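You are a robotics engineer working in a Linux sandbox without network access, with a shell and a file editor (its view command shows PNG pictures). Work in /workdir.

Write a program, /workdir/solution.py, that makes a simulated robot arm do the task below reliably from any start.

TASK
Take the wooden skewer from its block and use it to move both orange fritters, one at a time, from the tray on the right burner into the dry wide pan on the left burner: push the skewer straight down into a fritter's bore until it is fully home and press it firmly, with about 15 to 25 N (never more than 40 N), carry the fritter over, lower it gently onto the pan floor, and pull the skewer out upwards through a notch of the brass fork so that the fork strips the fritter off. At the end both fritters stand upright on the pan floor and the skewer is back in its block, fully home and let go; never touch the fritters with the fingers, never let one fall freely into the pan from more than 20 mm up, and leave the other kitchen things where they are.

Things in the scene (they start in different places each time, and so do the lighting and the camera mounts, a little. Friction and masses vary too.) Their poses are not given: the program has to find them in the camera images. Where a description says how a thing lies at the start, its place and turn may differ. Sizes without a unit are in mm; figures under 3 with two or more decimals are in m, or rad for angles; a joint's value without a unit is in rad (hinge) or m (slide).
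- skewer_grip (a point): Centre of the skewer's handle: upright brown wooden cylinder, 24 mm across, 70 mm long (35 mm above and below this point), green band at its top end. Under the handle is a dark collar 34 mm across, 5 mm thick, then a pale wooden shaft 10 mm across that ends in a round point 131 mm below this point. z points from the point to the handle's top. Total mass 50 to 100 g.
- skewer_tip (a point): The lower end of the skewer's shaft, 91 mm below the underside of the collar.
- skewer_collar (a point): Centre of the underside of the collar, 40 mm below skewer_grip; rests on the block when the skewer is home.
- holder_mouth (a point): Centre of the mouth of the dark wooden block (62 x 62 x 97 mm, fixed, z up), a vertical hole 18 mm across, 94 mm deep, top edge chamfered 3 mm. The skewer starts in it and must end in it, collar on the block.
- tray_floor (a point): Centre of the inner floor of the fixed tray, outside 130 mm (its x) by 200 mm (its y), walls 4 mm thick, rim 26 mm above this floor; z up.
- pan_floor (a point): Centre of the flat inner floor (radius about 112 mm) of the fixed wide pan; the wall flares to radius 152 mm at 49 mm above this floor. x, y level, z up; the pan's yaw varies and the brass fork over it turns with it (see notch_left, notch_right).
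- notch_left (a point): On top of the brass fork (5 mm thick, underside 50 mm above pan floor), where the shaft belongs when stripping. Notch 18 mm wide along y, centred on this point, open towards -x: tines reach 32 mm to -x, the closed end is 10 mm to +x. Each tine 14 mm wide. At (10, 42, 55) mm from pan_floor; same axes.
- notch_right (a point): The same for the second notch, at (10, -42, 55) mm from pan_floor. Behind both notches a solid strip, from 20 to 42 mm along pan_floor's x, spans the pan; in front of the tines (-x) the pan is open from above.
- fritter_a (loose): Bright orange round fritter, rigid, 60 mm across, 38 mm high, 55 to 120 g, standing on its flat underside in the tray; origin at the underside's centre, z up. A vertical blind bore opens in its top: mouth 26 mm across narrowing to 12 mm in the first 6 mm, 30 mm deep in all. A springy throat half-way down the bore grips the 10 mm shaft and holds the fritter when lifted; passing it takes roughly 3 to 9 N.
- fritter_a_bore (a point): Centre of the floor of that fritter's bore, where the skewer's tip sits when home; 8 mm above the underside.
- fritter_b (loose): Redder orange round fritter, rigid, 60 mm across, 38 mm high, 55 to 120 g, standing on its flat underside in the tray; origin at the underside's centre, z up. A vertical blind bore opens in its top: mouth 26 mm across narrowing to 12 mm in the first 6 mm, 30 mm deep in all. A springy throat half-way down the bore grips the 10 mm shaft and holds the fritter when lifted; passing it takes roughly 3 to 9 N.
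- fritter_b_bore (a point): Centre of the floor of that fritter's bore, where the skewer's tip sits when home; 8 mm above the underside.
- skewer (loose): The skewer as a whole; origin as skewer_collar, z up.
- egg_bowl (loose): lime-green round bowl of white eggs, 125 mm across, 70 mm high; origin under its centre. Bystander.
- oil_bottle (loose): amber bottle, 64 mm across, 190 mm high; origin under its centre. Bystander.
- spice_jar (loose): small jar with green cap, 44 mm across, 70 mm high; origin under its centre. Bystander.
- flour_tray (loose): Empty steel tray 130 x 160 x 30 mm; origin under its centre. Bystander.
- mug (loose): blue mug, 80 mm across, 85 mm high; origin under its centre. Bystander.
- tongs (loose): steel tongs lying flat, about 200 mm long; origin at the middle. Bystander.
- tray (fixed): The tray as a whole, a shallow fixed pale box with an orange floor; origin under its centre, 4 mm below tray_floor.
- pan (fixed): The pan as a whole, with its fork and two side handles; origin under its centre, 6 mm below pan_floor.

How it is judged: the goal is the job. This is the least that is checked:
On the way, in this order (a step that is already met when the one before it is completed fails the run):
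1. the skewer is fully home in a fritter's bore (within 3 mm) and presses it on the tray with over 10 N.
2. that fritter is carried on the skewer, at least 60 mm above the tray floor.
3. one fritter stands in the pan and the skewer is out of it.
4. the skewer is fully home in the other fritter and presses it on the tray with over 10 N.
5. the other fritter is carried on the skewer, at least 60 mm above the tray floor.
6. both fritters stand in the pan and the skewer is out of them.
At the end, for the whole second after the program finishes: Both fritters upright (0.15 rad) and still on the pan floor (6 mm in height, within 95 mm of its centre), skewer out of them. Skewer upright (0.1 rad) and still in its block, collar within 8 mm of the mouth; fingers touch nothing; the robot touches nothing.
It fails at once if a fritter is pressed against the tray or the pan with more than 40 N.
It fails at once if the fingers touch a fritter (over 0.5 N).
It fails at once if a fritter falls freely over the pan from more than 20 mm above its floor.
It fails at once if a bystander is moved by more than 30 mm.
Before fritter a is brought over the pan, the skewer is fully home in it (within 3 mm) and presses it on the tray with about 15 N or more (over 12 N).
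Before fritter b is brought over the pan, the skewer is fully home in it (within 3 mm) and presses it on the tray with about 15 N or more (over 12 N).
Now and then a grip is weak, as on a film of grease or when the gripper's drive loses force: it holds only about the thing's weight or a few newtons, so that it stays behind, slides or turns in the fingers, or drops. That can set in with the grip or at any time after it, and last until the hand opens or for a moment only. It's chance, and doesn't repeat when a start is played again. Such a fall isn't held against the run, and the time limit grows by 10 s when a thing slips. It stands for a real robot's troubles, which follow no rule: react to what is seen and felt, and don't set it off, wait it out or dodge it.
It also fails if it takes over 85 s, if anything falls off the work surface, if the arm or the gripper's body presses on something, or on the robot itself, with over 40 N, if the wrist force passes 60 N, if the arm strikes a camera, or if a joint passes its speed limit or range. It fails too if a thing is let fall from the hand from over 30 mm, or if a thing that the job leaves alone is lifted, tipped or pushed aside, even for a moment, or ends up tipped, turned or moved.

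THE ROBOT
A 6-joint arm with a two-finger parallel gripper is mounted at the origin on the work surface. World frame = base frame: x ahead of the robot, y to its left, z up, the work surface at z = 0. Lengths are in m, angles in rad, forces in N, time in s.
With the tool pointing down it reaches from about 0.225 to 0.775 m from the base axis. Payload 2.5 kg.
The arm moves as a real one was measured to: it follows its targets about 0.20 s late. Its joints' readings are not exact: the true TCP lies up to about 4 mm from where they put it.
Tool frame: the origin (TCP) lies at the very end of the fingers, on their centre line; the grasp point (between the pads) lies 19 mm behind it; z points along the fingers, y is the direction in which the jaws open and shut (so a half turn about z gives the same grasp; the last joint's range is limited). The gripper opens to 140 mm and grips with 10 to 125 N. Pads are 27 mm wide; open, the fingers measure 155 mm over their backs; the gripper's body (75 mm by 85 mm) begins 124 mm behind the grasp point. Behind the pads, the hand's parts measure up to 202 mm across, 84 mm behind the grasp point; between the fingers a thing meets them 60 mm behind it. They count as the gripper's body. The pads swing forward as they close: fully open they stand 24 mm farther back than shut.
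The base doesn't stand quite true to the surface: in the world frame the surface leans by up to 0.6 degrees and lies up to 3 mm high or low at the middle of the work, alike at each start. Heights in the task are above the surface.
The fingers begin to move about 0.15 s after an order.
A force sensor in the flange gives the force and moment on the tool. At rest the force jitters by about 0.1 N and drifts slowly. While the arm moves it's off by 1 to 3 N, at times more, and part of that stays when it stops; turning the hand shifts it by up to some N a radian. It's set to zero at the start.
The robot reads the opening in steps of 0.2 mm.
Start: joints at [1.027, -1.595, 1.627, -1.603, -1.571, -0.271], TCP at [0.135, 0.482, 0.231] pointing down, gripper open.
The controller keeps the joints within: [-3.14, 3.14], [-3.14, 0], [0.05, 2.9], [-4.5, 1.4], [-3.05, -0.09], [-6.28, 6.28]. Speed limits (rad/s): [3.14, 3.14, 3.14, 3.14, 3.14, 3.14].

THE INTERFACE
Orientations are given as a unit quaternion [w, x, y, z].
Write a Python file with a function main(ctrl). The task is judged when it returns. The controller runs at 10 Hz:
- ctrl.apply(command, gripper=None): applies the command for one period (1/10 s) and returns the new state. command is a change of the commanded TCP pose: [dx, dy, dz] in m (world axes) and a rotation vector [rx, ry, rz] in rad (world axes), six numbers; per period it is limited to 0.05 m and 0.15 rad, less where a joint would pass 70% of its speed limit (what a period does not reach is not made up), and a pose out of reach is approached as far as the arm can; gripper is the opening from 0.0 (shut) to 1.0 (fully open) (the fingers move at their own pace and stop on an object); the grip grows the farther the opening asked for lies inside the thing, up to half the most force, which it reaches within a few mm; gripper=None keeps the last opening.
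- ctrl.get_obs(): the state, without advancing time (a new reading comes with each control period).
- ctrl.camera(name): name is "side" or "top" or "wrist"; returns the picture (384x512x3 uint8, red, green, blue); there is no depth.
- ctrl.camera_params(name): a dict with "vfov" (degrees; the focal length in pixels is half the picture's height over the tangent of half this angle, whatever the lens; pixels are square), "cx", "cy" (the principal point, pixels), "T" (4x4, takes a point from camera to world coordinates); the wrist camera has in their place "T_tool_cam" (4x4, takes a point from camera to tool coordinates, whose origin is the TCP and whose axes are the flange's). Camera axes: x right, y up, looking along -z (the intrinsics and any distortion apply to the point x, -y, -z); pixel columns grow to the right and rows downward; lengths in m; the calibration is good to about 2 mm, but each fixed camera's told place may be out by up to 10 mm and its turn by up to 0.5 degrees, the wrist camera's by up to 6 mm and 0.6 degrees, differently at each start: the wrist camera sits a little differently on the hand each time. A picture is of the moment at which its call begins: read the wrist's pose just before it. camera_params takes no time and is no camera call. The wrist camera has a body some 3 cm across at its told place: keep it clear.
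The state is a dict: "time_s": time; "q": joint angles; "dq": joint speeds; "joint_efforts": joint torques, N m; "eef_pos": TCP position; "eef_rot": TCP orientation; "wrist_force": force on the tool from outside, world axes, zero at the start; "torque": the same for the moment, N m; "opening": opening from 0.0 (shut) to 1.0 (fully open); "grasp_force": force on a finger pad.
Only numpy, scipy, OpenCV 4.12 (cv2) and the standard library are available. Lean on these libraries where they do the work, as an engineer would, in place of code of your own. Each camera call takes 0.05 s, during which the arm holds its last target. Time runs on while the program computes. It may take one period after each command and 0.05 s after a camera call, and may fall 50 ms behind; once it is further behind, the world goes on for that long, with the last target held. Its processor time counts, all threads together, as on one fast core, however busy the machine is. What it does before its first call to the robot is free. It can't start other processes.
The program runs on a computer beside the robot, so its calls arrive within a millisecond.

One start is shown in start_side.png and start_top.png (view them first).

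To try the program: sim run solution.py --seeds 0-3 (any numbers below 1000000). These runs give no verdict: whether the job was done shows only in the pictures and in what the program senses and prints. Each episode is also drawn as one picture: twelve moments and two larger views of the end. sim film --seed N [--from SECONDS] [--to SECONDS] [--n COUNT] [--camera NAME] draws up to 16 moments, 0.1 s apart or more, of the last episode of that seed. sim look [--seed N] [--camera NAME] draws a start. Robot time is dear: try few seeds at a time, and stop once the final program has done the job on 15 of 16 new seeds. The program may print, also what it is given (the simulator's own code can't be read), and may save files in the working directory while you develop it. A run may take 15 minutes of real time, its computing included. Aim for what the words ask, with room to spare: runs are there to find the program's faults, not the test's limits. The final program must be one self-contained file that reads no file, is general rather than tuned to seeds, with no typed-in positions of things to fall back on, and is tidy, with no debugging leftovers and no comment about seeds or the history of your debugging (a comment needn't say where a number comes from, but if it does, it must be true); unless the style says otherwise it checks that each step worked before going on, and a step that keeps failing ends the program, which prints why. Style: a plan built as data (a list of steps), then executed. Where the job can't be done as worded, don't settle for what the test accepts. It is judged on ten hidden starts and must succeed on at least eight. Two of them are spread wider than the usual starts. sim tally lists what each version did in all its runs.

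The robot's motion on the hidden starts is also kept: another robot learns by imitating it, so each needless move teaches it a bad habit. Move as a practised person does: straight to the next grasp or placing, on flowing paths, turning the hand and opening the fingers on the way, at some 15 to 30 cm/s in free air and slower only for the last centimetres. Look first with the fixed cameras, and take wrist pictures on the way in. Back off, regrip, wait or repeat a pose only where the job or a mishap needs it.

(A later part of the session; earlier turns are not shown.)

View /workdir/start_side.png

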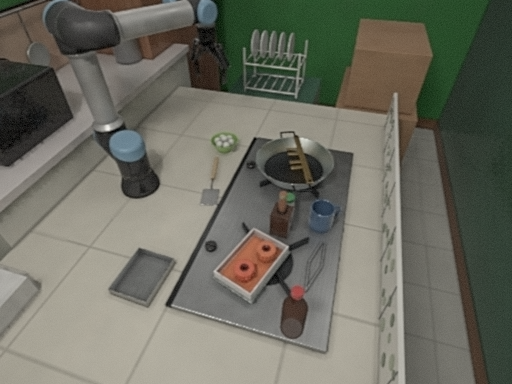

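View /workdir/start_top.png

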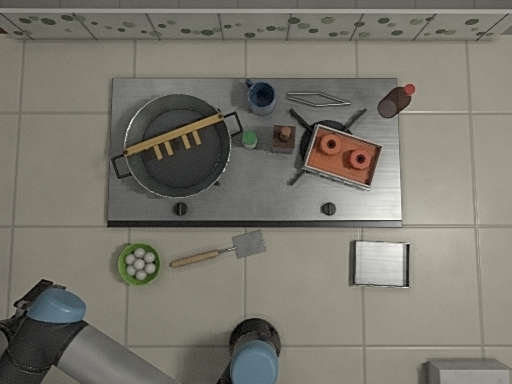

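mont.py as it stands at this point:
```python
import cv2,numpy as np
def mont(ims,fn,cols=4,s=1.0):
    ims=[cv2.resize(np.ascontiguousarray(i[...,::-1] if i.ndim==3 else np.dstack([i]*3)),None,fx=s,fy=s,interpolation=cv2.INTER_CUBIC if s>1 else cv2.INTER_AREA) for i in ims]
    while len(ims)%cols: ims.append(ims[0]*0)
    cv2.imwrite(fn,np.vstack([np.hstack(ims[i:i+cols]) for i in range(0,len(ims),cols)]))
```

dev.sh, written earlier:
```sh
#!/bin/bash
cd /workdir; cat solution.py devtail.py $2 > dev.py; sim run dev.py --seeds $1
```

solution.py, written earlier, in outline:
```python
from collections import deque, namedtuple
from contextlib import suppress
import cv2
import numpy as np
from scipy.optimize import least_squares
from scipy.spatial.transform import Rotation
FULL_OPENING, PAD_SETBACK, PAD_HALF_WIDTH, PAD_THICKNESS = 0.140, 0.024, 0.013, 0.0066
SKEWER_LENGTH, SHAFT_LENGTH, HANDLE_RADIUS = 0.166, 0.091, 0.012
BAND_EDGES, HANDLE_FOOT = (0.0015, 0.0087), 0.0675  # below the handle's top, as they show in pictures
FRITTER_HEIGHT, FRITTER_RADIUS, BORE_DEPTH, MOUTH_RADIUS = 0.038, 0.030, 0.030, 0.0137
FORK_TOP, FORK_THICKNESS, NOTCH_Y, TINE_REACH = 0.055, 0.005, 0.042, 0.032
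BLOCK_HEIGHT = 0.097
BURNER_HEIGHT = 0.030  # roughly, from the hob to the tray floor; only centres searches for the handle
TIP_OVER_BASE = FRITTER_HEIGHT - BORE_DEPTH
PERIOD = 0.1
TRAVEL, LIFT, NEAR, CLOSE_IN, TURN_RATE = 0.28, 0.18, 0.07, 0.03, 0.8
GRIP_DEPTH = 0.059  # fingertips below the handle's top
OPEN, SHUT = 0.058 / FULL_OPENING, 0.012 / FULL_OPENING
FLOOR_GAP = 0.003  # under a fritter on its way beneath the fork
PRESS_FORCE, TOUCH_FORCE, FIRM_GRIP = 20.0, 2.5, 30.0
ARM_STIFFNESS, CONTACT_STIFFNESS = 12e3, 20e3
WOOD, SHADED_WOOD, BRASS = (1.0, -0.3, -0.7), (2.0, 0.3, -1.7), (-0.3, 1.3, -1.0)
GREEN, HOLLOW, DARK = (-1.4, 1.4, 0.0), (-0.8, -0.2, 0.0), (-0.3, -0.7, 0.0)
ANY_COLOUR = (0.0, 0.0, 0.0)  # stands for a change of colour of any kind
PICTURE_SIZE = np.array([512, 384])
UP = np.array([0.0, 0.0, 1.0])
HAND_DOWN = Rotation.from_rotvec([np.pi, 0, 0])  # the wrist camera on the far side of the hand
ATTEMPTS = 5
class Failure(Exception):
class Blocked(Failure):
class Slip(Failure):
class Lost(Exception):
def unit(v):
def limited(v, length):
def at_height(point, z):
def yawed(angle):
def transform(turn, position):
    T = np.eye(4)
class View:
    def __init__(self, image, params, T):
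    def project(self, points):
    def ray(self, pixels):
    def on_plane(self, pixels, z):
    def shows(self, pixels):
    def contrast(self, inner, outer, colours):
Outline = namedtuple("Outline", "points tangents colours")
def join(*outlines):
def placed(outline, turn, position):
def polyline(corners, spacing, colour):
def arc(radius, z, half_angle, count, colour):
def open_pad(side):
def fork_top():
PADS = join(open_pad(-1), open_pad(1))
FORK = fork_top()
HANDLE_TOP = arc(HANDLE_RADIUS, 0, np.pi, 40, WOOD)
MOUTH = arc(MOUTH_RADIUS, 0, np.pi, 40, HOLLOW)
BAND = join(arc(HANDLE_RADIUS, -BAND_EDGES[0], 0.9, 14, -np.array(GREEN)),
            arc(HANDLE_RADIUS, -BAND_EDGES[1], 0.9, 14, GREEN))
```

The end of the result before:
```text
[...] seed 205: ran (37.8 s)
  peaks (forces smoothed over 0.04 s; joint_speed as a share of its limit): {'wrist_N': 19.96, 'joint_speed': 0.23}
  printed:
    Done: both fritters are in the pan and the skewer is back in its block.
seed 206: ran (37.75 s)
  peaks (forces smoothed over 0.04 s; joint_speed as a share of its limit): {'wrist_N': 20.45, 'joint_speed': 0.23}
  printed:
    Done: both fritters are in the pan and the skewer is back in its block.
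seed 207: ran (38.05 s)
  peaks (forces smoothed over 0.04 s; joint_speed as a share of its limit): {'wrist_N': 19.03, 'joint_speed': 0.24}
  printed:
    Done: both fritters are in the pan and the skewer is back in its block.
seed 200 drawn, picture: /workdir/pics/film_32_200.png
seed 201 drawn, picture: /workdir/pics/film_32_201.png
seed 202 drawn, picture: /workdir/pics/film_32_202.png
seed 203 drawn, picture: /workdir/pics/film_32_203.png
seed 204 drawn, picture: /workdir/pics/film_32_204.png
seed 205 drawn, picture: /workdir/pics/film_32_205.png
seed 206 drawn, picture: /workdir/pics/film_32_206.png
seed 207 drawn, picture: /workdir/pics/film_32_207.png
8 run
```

```bash
cd /workdir; cat > ends.py <<'E'
import cv2,numpy as np,sys
ims=[cv2.imread(f) for f in sys.argv[1:]]
ims=[cv2.resize(np.hstack([i[675:,:600],cv2.resize(i[760:985,720:1080],(720,450))]),None,fx=.72,fy=.72,interpolation=cv2.INTER_AREA) for i in ims]
cv2.imwrite('m1.png',np.vstack([np.hstack(ims[i:i+2]) for i in range(0,len(ims),2)]))
E
python3 ends.py pics/film_32_20?.png; sim tally | tail -3; sim film --seed 200 --from 4 --to 19 --n 16 --camera wrist
```

View /workdir/m1.png

```text
version 11, dev.py: 1 runs, on seeds 19; peak wrist force 21 N, highest fall 62 mm, largest shift of a thing to be left alone 0 mm
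version 12, dev.py: 1 runs, on seeds 19; peak wrist force 25 N, highest fall 63 mm, largest shift of a thing to be left alone 0 mm
version 13, solution.py as it stands: 8 runs, on seeds 200-207; peak wrist force 21 N, highest fall 6 mm, largest shift of a thing to be left alone 0 mm
picture: /workdir/pics/part_2_200.png
```

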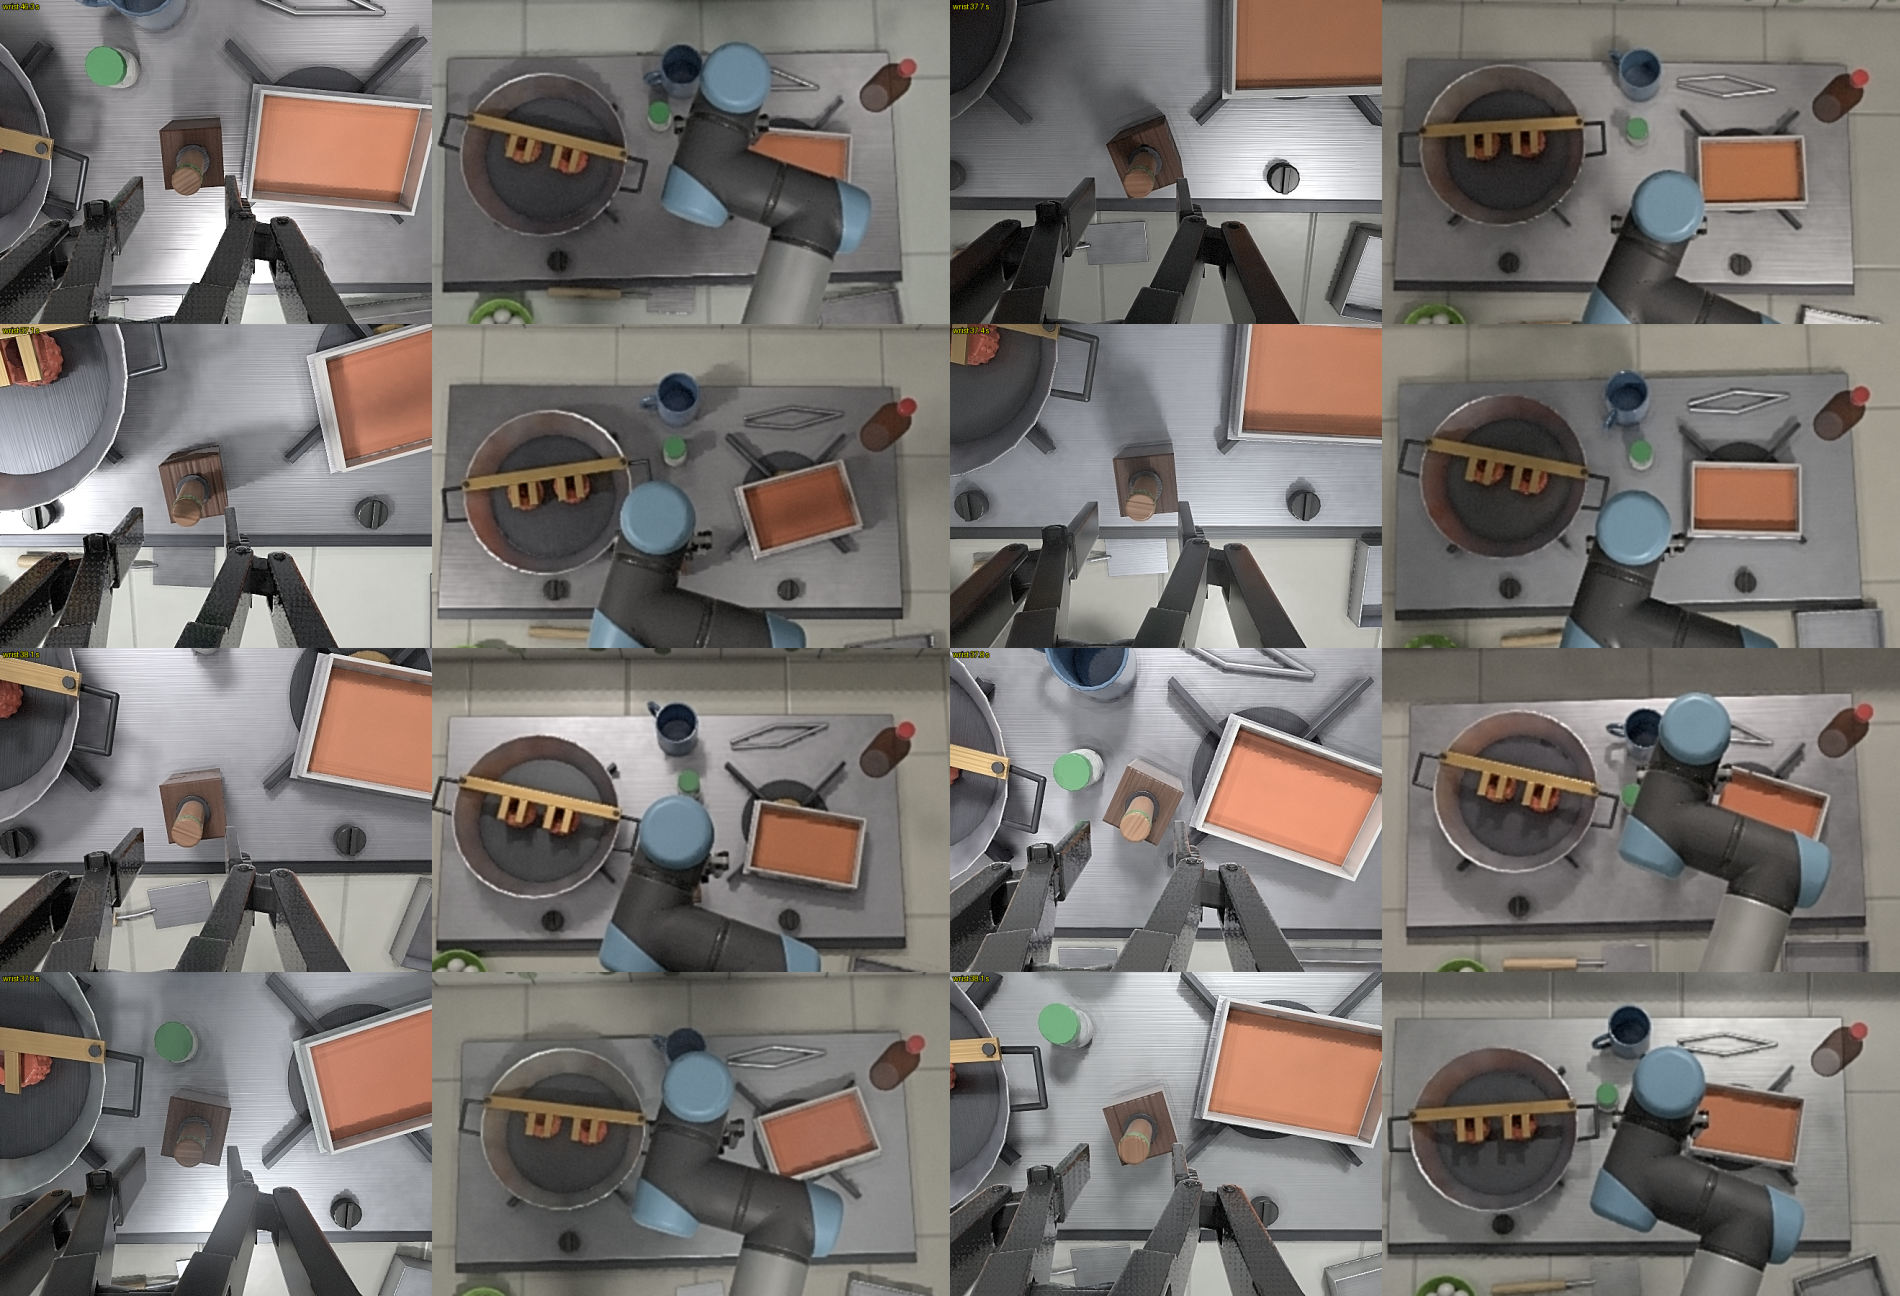

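View /workdir/pics/part_2_200.png

```bash
cd /workdir; ./dev.sh 200
```

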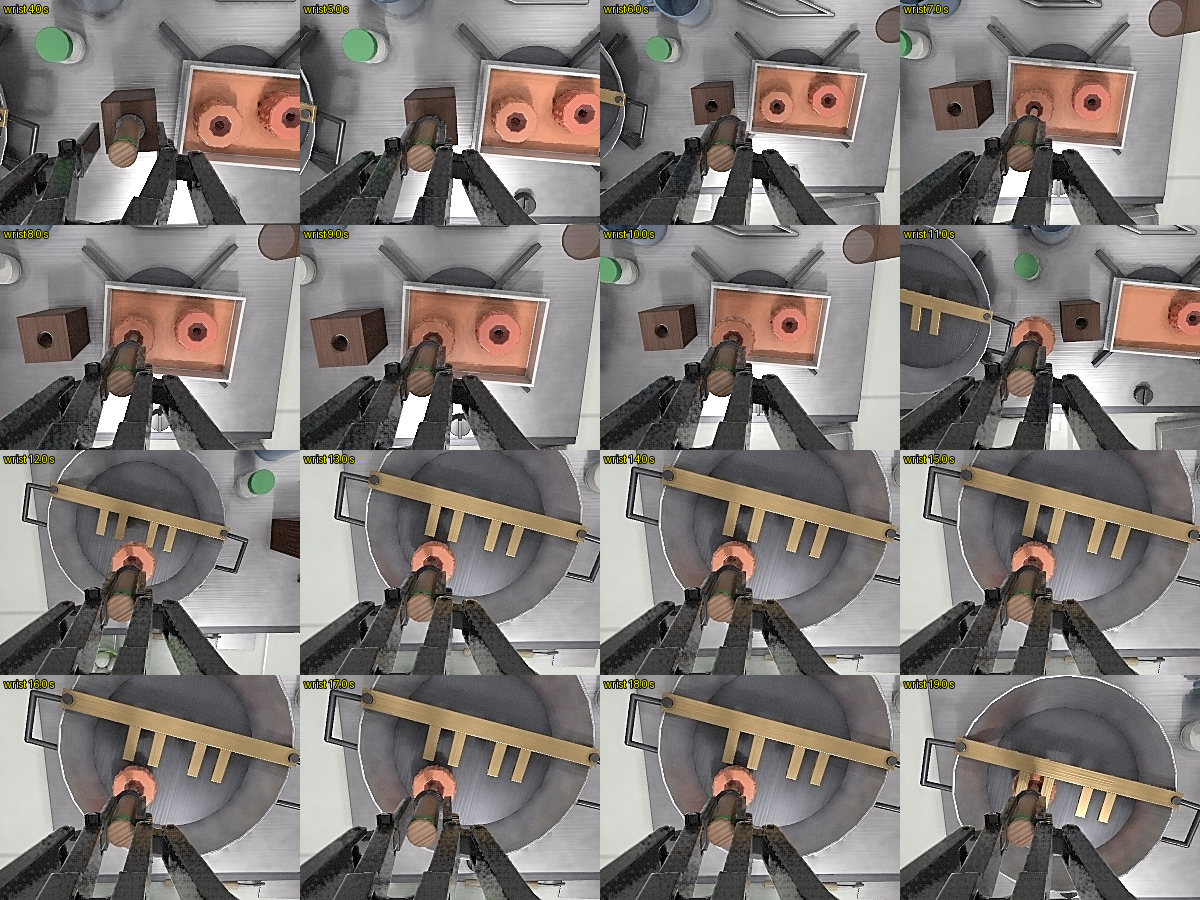

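```text
seed 200: ran (45.85 s)
  peaks (forces smoothed over 0.04 s; joint_speed as a share of its limit): {'wrist_N': 21.87, 'joint_speed': 0.23}
  printed:
    15.0 Trying again to lower the first fritter: the grip has given way.
    25.4 Trying again to press the skewer home in the second fritter: the grip has given way.
    44.5 Done: both fritters are in the pan and the skewer is back in its block.
    survey@0.0(0) reach_skewer@2.9(2) take_skewer@4.5(9) hold[ -0.7  -0.1 -58.7 -12.2  -7.4] draw_skewer@5.5(6) find_bore0@6.8(3) enter_bore0@8.3(3) press@9.2(20) dz1.4 F21.3 lift_fritter0@9.9(24) carry0@12.6(3) lower0@15.0(7) dz-0.6 lower0@16.2(10) dz-1.3 slide_under0@17.9(11) set_down@18.5(9) dz-0.1 strip@19.6(11) find_bore1@22.7(2) enter_bore1@24.1(2) press@25.4(17) dz4.2 F19.6 press@27.6(18) dz-0.9 F18.4 lift_fritter1@28.4(22) carry1@31.1(2) lower1@34.4(9) dz-4.9 slide_under1@36.0(10) set_down@36.6(9) dz-0.1 strip@37.8(11) stow_skewer@43.2(10) dz-1.5 let_go@44.5(10)
    d/r_22715855.pkl
seed 200 drawn, picture: /workdir/pics/film_33_200.png
1 run
```

```bash
cd /workdir; cat > t14.py <<'E'
import pickle,sys
from solution import *
from mont import *
np.set_printoptions(precision=1,suppress=True,linewidth=200)
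D=pickle.load(open(sys.argv[1],'rb'));ims=[];S=[s for s in D['shots'] if s[1]=='wrist']
for a,s in zip(S,S[1:]):
  h=a[4] if a[4] is not None else s[4]
  if h is None or a[2]['time_s']>26: continue
  v=View(a[3],D['p']['wrist'],D['M'])
  f,su=fit(v,held_outline,h,np.array([0.0001, 0.0002, 0.01, 0.05, 0.002]))
  ch=a[4] is None or (s[4] is not None and not np.array_equal(s[4],h))
  print(a[0],round(a[2]['time_s'],1),(f-h)*1e3,round(su,2),s[4]*1e3 if ch else '')
  if ch or len(ims)%2:
    big=cv2.resize(a[3][190:310,160:280],None,fx=5,fy=5,interpolation=cv2.INTER_CUBIC);big=np.uint8(255*(big/255)**.6)
    for p in find_edges(v,held_outline(f,v),2)[0]: cv2.circle(big,tuple(np.int32((p-[160,190]+.5)*5)),1,(255,0,0),-1)
    ims.append(big)
mont(ims[:9],'m1.png',3)
E
python3 t14.py d/r_22715855.pkl
```

View /workdir/m1.png

```text
take_skewer 4.5 [ 0.  -0.   0.1 -0.  -0.6] 0.94 [ -0.7  -0.1 -58.7 -12.2  -7.4]
draw_skewer 4.8 [ 0.  -0.   0.2  1.9 -0.5] 0.98 
draw_skewer 5.0 [ 0.  -0.1  0.1  2.1 -1.4] 0.96 
draw_skewer 5.2 [ 0.  -0.   0.1  8.2 -0.4] 0.9 
draw_skewer 5.5 [ 0.  -0.   0.1  5.6 -0.4] 0.85 
find_bore0 5.8 [ 0.  -0.   0.1  4.8 -0.5] 0.88 
find_bore0 6.0 [ 0.  -0.1  0.1  8.1 -0.7] 0.85 
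find_bore0 6.2 [ 0.  -0.   0.2  3.9 -0.4] 0.9 
find_bore0 6.5 [ 0.  -0.1  0.2 -0.3 -0.8] 0.94 
find_bore0 6.8 [ 0.   0.   0.2  5.  -0. ] 0.88 
enter_bore0 7.1 [ 0.  -0.   0.2  4.3 -0.6] 0.92 
press 9.2 [ 0.  -0.   0.3 -0.9 -0.1] 0.9 
lift_fritter0 9.4 [0.  0.  0.2 5.3 0.2] 0.88 
lift_fritter0 9.7 [-0.   0.   0.3  1.2 -0.3] 0.9 
lift_fritter0 9.9 [ 0.  -0.   0.2  9.8 -0.8] 0.9 
carry0 10.2 [ 0.  -0.   0.2  3.  -0.7] 0.9 
carry0 10.6 [ 0.   0.   0.2 11.8 -0.1] 0.81 
carry0 10.9 [ 0.   0.   0.2  6.7 -0.1] 0.83 
carry0 11.3 [-0.   0.   0.  17.8  0.3] 0.83 
carry0 11.6 [ 0.  -0.   0.1 10.7 -0.2] 0.81 
carry0 11.8 [-0.   0.   0.1 13.  -0.1] 0.83 
carry0 12.1 [-0.   0.1  0.2 16.2  0.3] 0.92 
carry0 12.3 [-0.   0.1  0.2 17.6  0.6] 0.96 
carry0 12.6 [-0.   0.1  0.2 18.   0.6] 0.98 [  0.2   0.2 -61.    1.7  -6.4]
lower0 12.8 [-0.   0.  -0.   0.   0.3] 1.0 
lower0 13.1 [-0.   0.1 -0.1  0.4  0.5] 0.98 
lower0 13.3 [-0.   0.1 -0.  -0.5  0.4] 0.98 
lower0 13.6 [-0.   0.1  0.   0.5  0.5] 1.0 
lower0 15.0 [-0.   0.1 -0.1 -3.1  0.4] 1.0 
lower0+ 15.9 [-0.  -0.  -0.1  0.2 -0.1] 0.96 [ -1.    0.1 -59.2  12.7  -0.4]
lower0 16.2 [-0.   0.  -0.  -0.5  0.2] 1.0 
slide_under0 16.5 [-0.   0.   0.1 -1.5  0.2] 0.98 
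slide_under0 16.8 [-0.   0.   0.1 -1.1  0.2] 0.96 
slide_under0 17.0 [-0.   0.   0.  -1.   0.1] 0.98 
slide_under0 17.2 [-0.   0.   0.1 -1.4  0.2] 0.96 
slide_under0 17.5 [-0.   0.   0.1 -1.2  0.2] 0.98 
slide_under0 17.8 [-0.   0.   0.2 -2.6 -0. ] 0.96 
set_down 18.5 [-0.   0.   0.  -0.8  0.1] 0.98 
strip 18.8 [-0.   0.   0.1 -2.1  0. ] 0.92 
strip 19.0 [-0.   0.   0.1 -1.3  0. ] 0.96 
strip 19.2 [-0.   0.   0.1 -0.9  0.3] 0.92 
strip 19.5 [ 0.  -0.   0.  -0.2 -0.1] 0.96 
strip 19.6 [ 0.  -0.1  0.1 -0.7 -0.4] 0.9 
find_bore1 20.0 [ 0.  -0.   0.1  0.4 -0.1] 0.94 
find_bore1 20.4 [-0.   0.  -0.  -0.7  0.3] 0.92 
find_bore1 20.7 [ 0.  -0.   0.  -2.9 -0.1] 0.88 
find_bore1 21.1 [ 0.  -0.   0.1 -5.2 -0.2] 0.83 
find_bore1 21.3 [ 0.  -0.1  0.1 -7.8 -0.6] 0.79 
find_bore1 21.6 [-0.   0.   0.1 -3.8 -0.1] 0.79 
find_bore1 21.8 [ 0.  -0.   0.2 -8.1 -0.4] 0.79 
find_bore1 22.1 [ -0.    0.    0.1 -11.3  -0.3] 0.9 
find_bore1 22.3 [-0.   0.   0.2 -8.2 -0.3] 0.83 
find_bore1 22.6 [ -0.   -0.    0.2 -12.   -0.4] 0.85 
enter_bore1 22.9 [  0.   -0.    0.3 -16.7  -1.6] 0.9 
press 25.4 [  0.   -0.    0.2 -23.4  -0.9] 0.81
```

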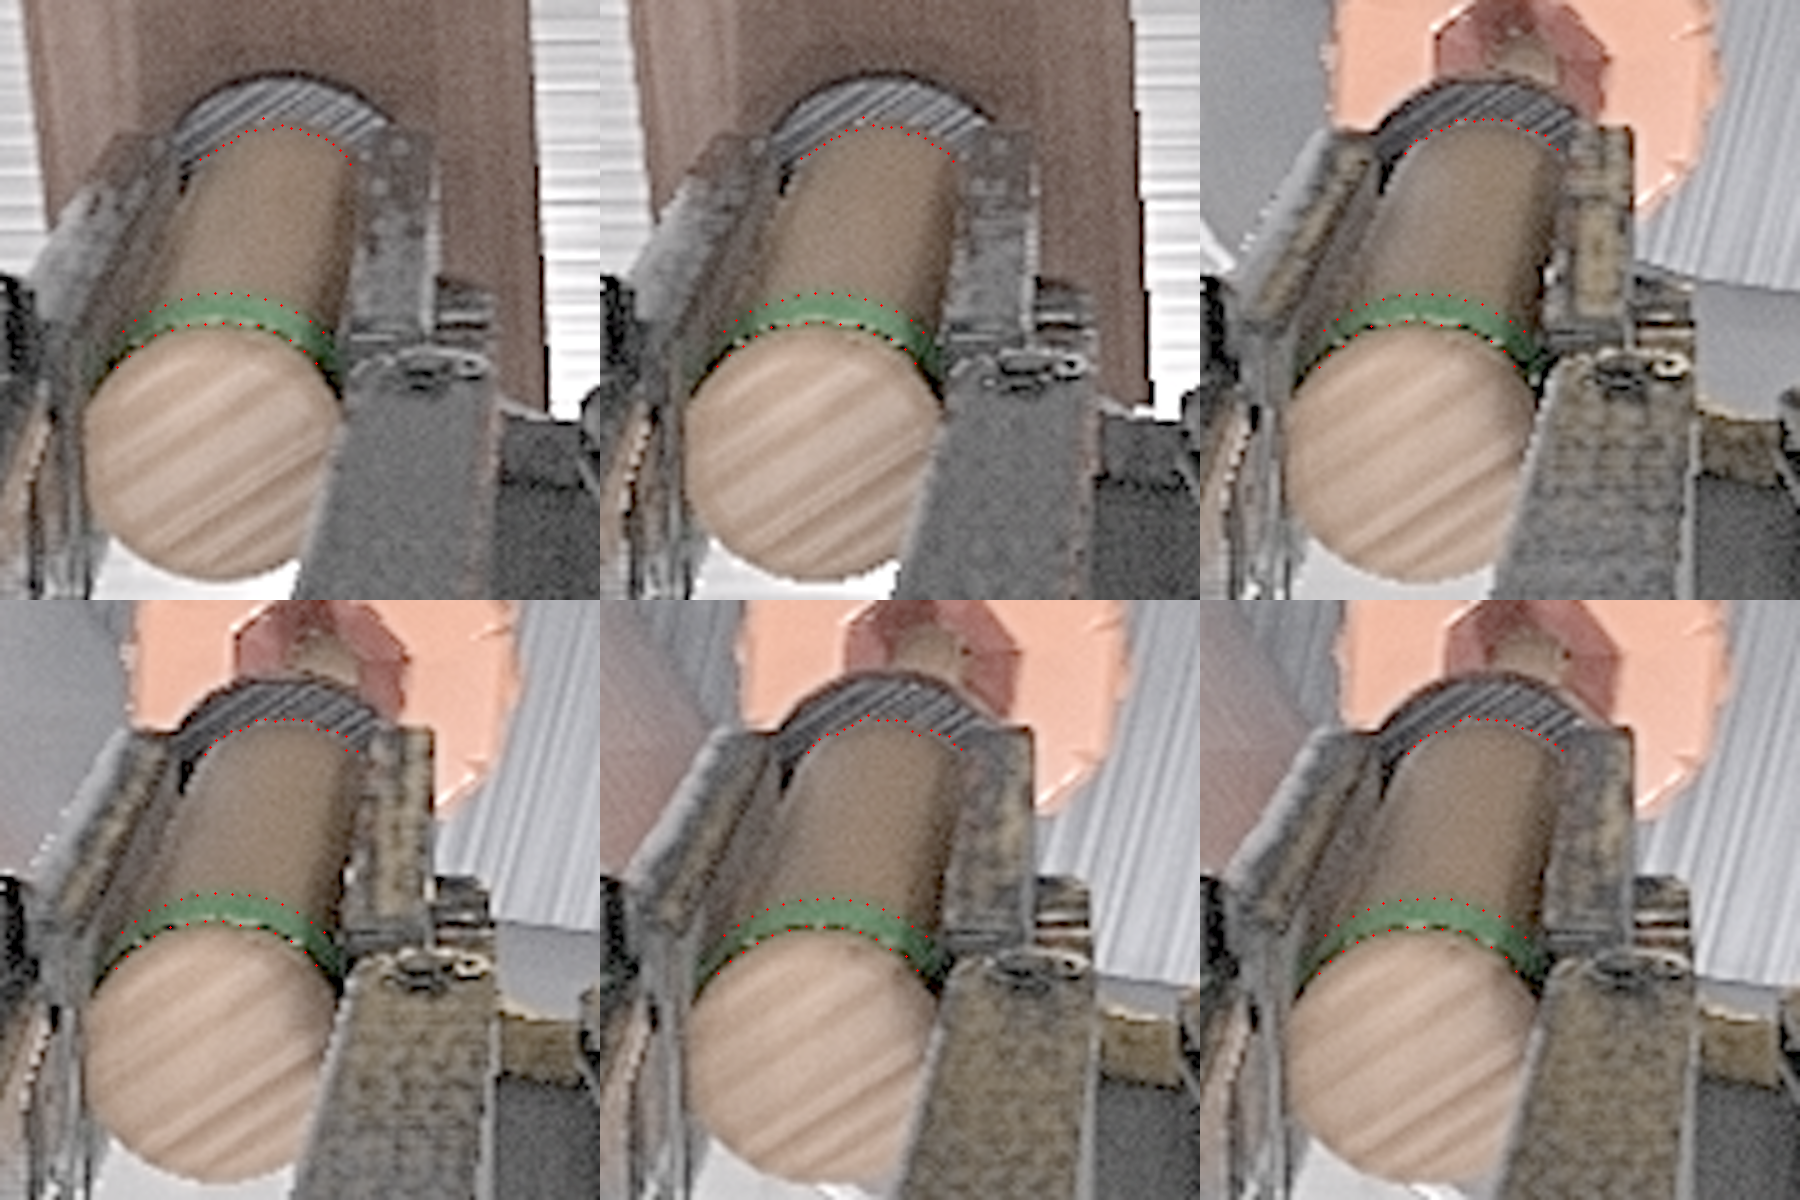

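```bash
cd /workdir; cat > t15.py <<'E'
import pickle,glob
import solution as S
from solution import *
np.set_printoptions(precision=1,suppress=True,linewidth=220)
Ds=[pickle.load(open(f,'rb')) for f in sorted(glob.glob('d/r_*'))]
TIP=arc(.005,-.161,1.5,14,(1.5,0,-1.3))
for col in[(2,.3,-1.7),(2,0,-1.8),(2,-.3,-1.6)]:
 S.HELD_HANDLE=join(BAND,arc(.012,-.0675,.9,20,col))
 for sp in[(.02,.005),(.002,.002),(.001,.001),(.0001,.0001)]:
  E=[];T=[]
  for D in Ds:
    W=[s for s in D['shots'] if s[1]=='wrist'];i=next(k for k,s in enumerate(W) if s[4] is not None)
    if any(s[4] is None for s in W[i:i+8]): continue
    V=lambda s:View(s[3],D['p']['wrist'],D['M'])
    g=W[i][4].copy();g[3:]=0;g[1]=0
    h,_=fit(V(W[i-1]),held_outline,g,np.array([.003,.001,.0001,*sp]));ax,top=skewer_in_hand(h);e=[]
    for s in W[i:]:
      if s[0] in('find_bore0','find_bore1','stow_skewer') and np.array_equal(s[4],W[i][4]):
        d,su=fit(V(s),lambda x,v:placed(TIP,ax,top+[x[0],x[1],0]),np.zeros(2),np.array([.005,.005]))
        if su>.9:e.append(d)
    if e:E.append(np.median(e,0)*1e3)
    if sp[0]==.002:
      F=np.array([np.r_[fit(V(s),held_outline,h,np.array([.0001,.0002,.01,.05,.002]))] for s in W[i::3] if s[4] is not None and np.array_equal(s[4],W[i][4])])
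      T.append([*np.abs(F[:,:5]-h).max(0)[2:4]*1e3,F[:,5].min()*100])
  print(col,sp,'tip err mean',np.mean(E,0),'sd',np.std(E,0),'max',np.abs(E).max(0),len(E))
  if T: print(np.array(T).T)
E
python3 t15.py
```

```text
(2, 0.3, -1.7) (0.02, 0.005) tip err mean [-0.7  0. ] sd [0.9 0.3] max [2.5 0.6] 15
(2, 0.3, -1.7) (0.002, 0.002) tip err mean [-0.6  0.1] sd [0.9 0.5] max [2.8 0.9] 15
[[  0.2   0.3   0.3   0.2   0.2   0.2   0.1   0.4   0.2   0.2   0.2   0.1   0.2   0.2   0.4]
 [  3.8   4.9   5.3   3.8   6.9   4.9   4.6   7.6   5.    3.7   9.9   4.7   2.7   3.1  16. ]
 [ 87.5  97.9 100.   97.9  95.8  95.8  95.8  89.6  95.8  95.8  85.4  93.8  91.7  83.3  79.2]]
(2, 0.3, -1.7) (0.001, 0.001) tip err mean [-0.5  0.1] sd [0.8 0.5] max [2.8 1. ] 15
(2, 0.3, -1.7) (0.0001, 0.0001) tip err mean [-0.4  0.1] sd [0.9 0.5] max [2.9 1.1] 15
(2, 0, -1.8) (0.02, 0.005) tip err mean [-0.6  0. ] sd [0.7 0.3] max [2.4 0.6] 15
(2, 0, -1.8) (0.002, 0.002) tip err mean [-0.6  0.1] sd [0.7 0.4] max [2.7 0.9] 15
[[  0.2   0.3   0.2   0.3   0.1   0.2   0.2   0.4   0.2   0.2   0.3   0.2   0.3   0.1   0.4]
 [  3.    4.7   5.    4.3   5.6   3.9   4.6   7.2   3.8   3.9   6.4   4.    3.2   4.8   6.4]
 [ 93.8  97.9 100.   97.9  95.8  97.9  93.8  89.6 100.   91.7  91.7  95.8  95.8  81.2  95.8]]
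(2, 0, -1.8) (0.001, 0.001) tip err mean [-0.5  0.2] sd [0.8 0.5] max [2.8 1. ] 15
(2, 0, -1.8) (0.0001, 0.0001) tip err mean [-0.4  0.1] sd [0.9 0.5] max [2.9 1. ] 15
(2, -0.3, -1.6) (0.02, 0.005) tip err mean [-0.6  0.1] sd [0.6 0.3] max [2.5 0.6] 15
(2, -0.3, -1.6) (0.002, 0.002) tip err mean [-0.5  0.1] sd [0.7 0.4] max [2.7 0.9] 15
[[  0.3   0.4   0.2   0.3   0.2   0.3   0.2   0.4   0.3   0.2   0.2   0.1   0.2   0.1   0.4]
 [  2.4   5.3   4.1   5.3   3.8   3.5   8.6   6.1   3.7   5.    7.4   4.7   2.4   4.6   1.9]
 [ 95.8  97.9 100.   97.9  97.9  97.9  64.6  89.6  97.9  89.6  93.8  89.6  93.8  66.7  97.9]]
(2, -0.3, -1.6) (0.001, 0.001) tip err mean [-0.4  0.1] sd [0.8 0.5] max [2.8 1. ] 15
(2, -0.3, -1.6) (0.0001, 0.0001) tip err mean [-0.4  0.2] sd [0.9 0.5] max [2.8 1. ] 15
```

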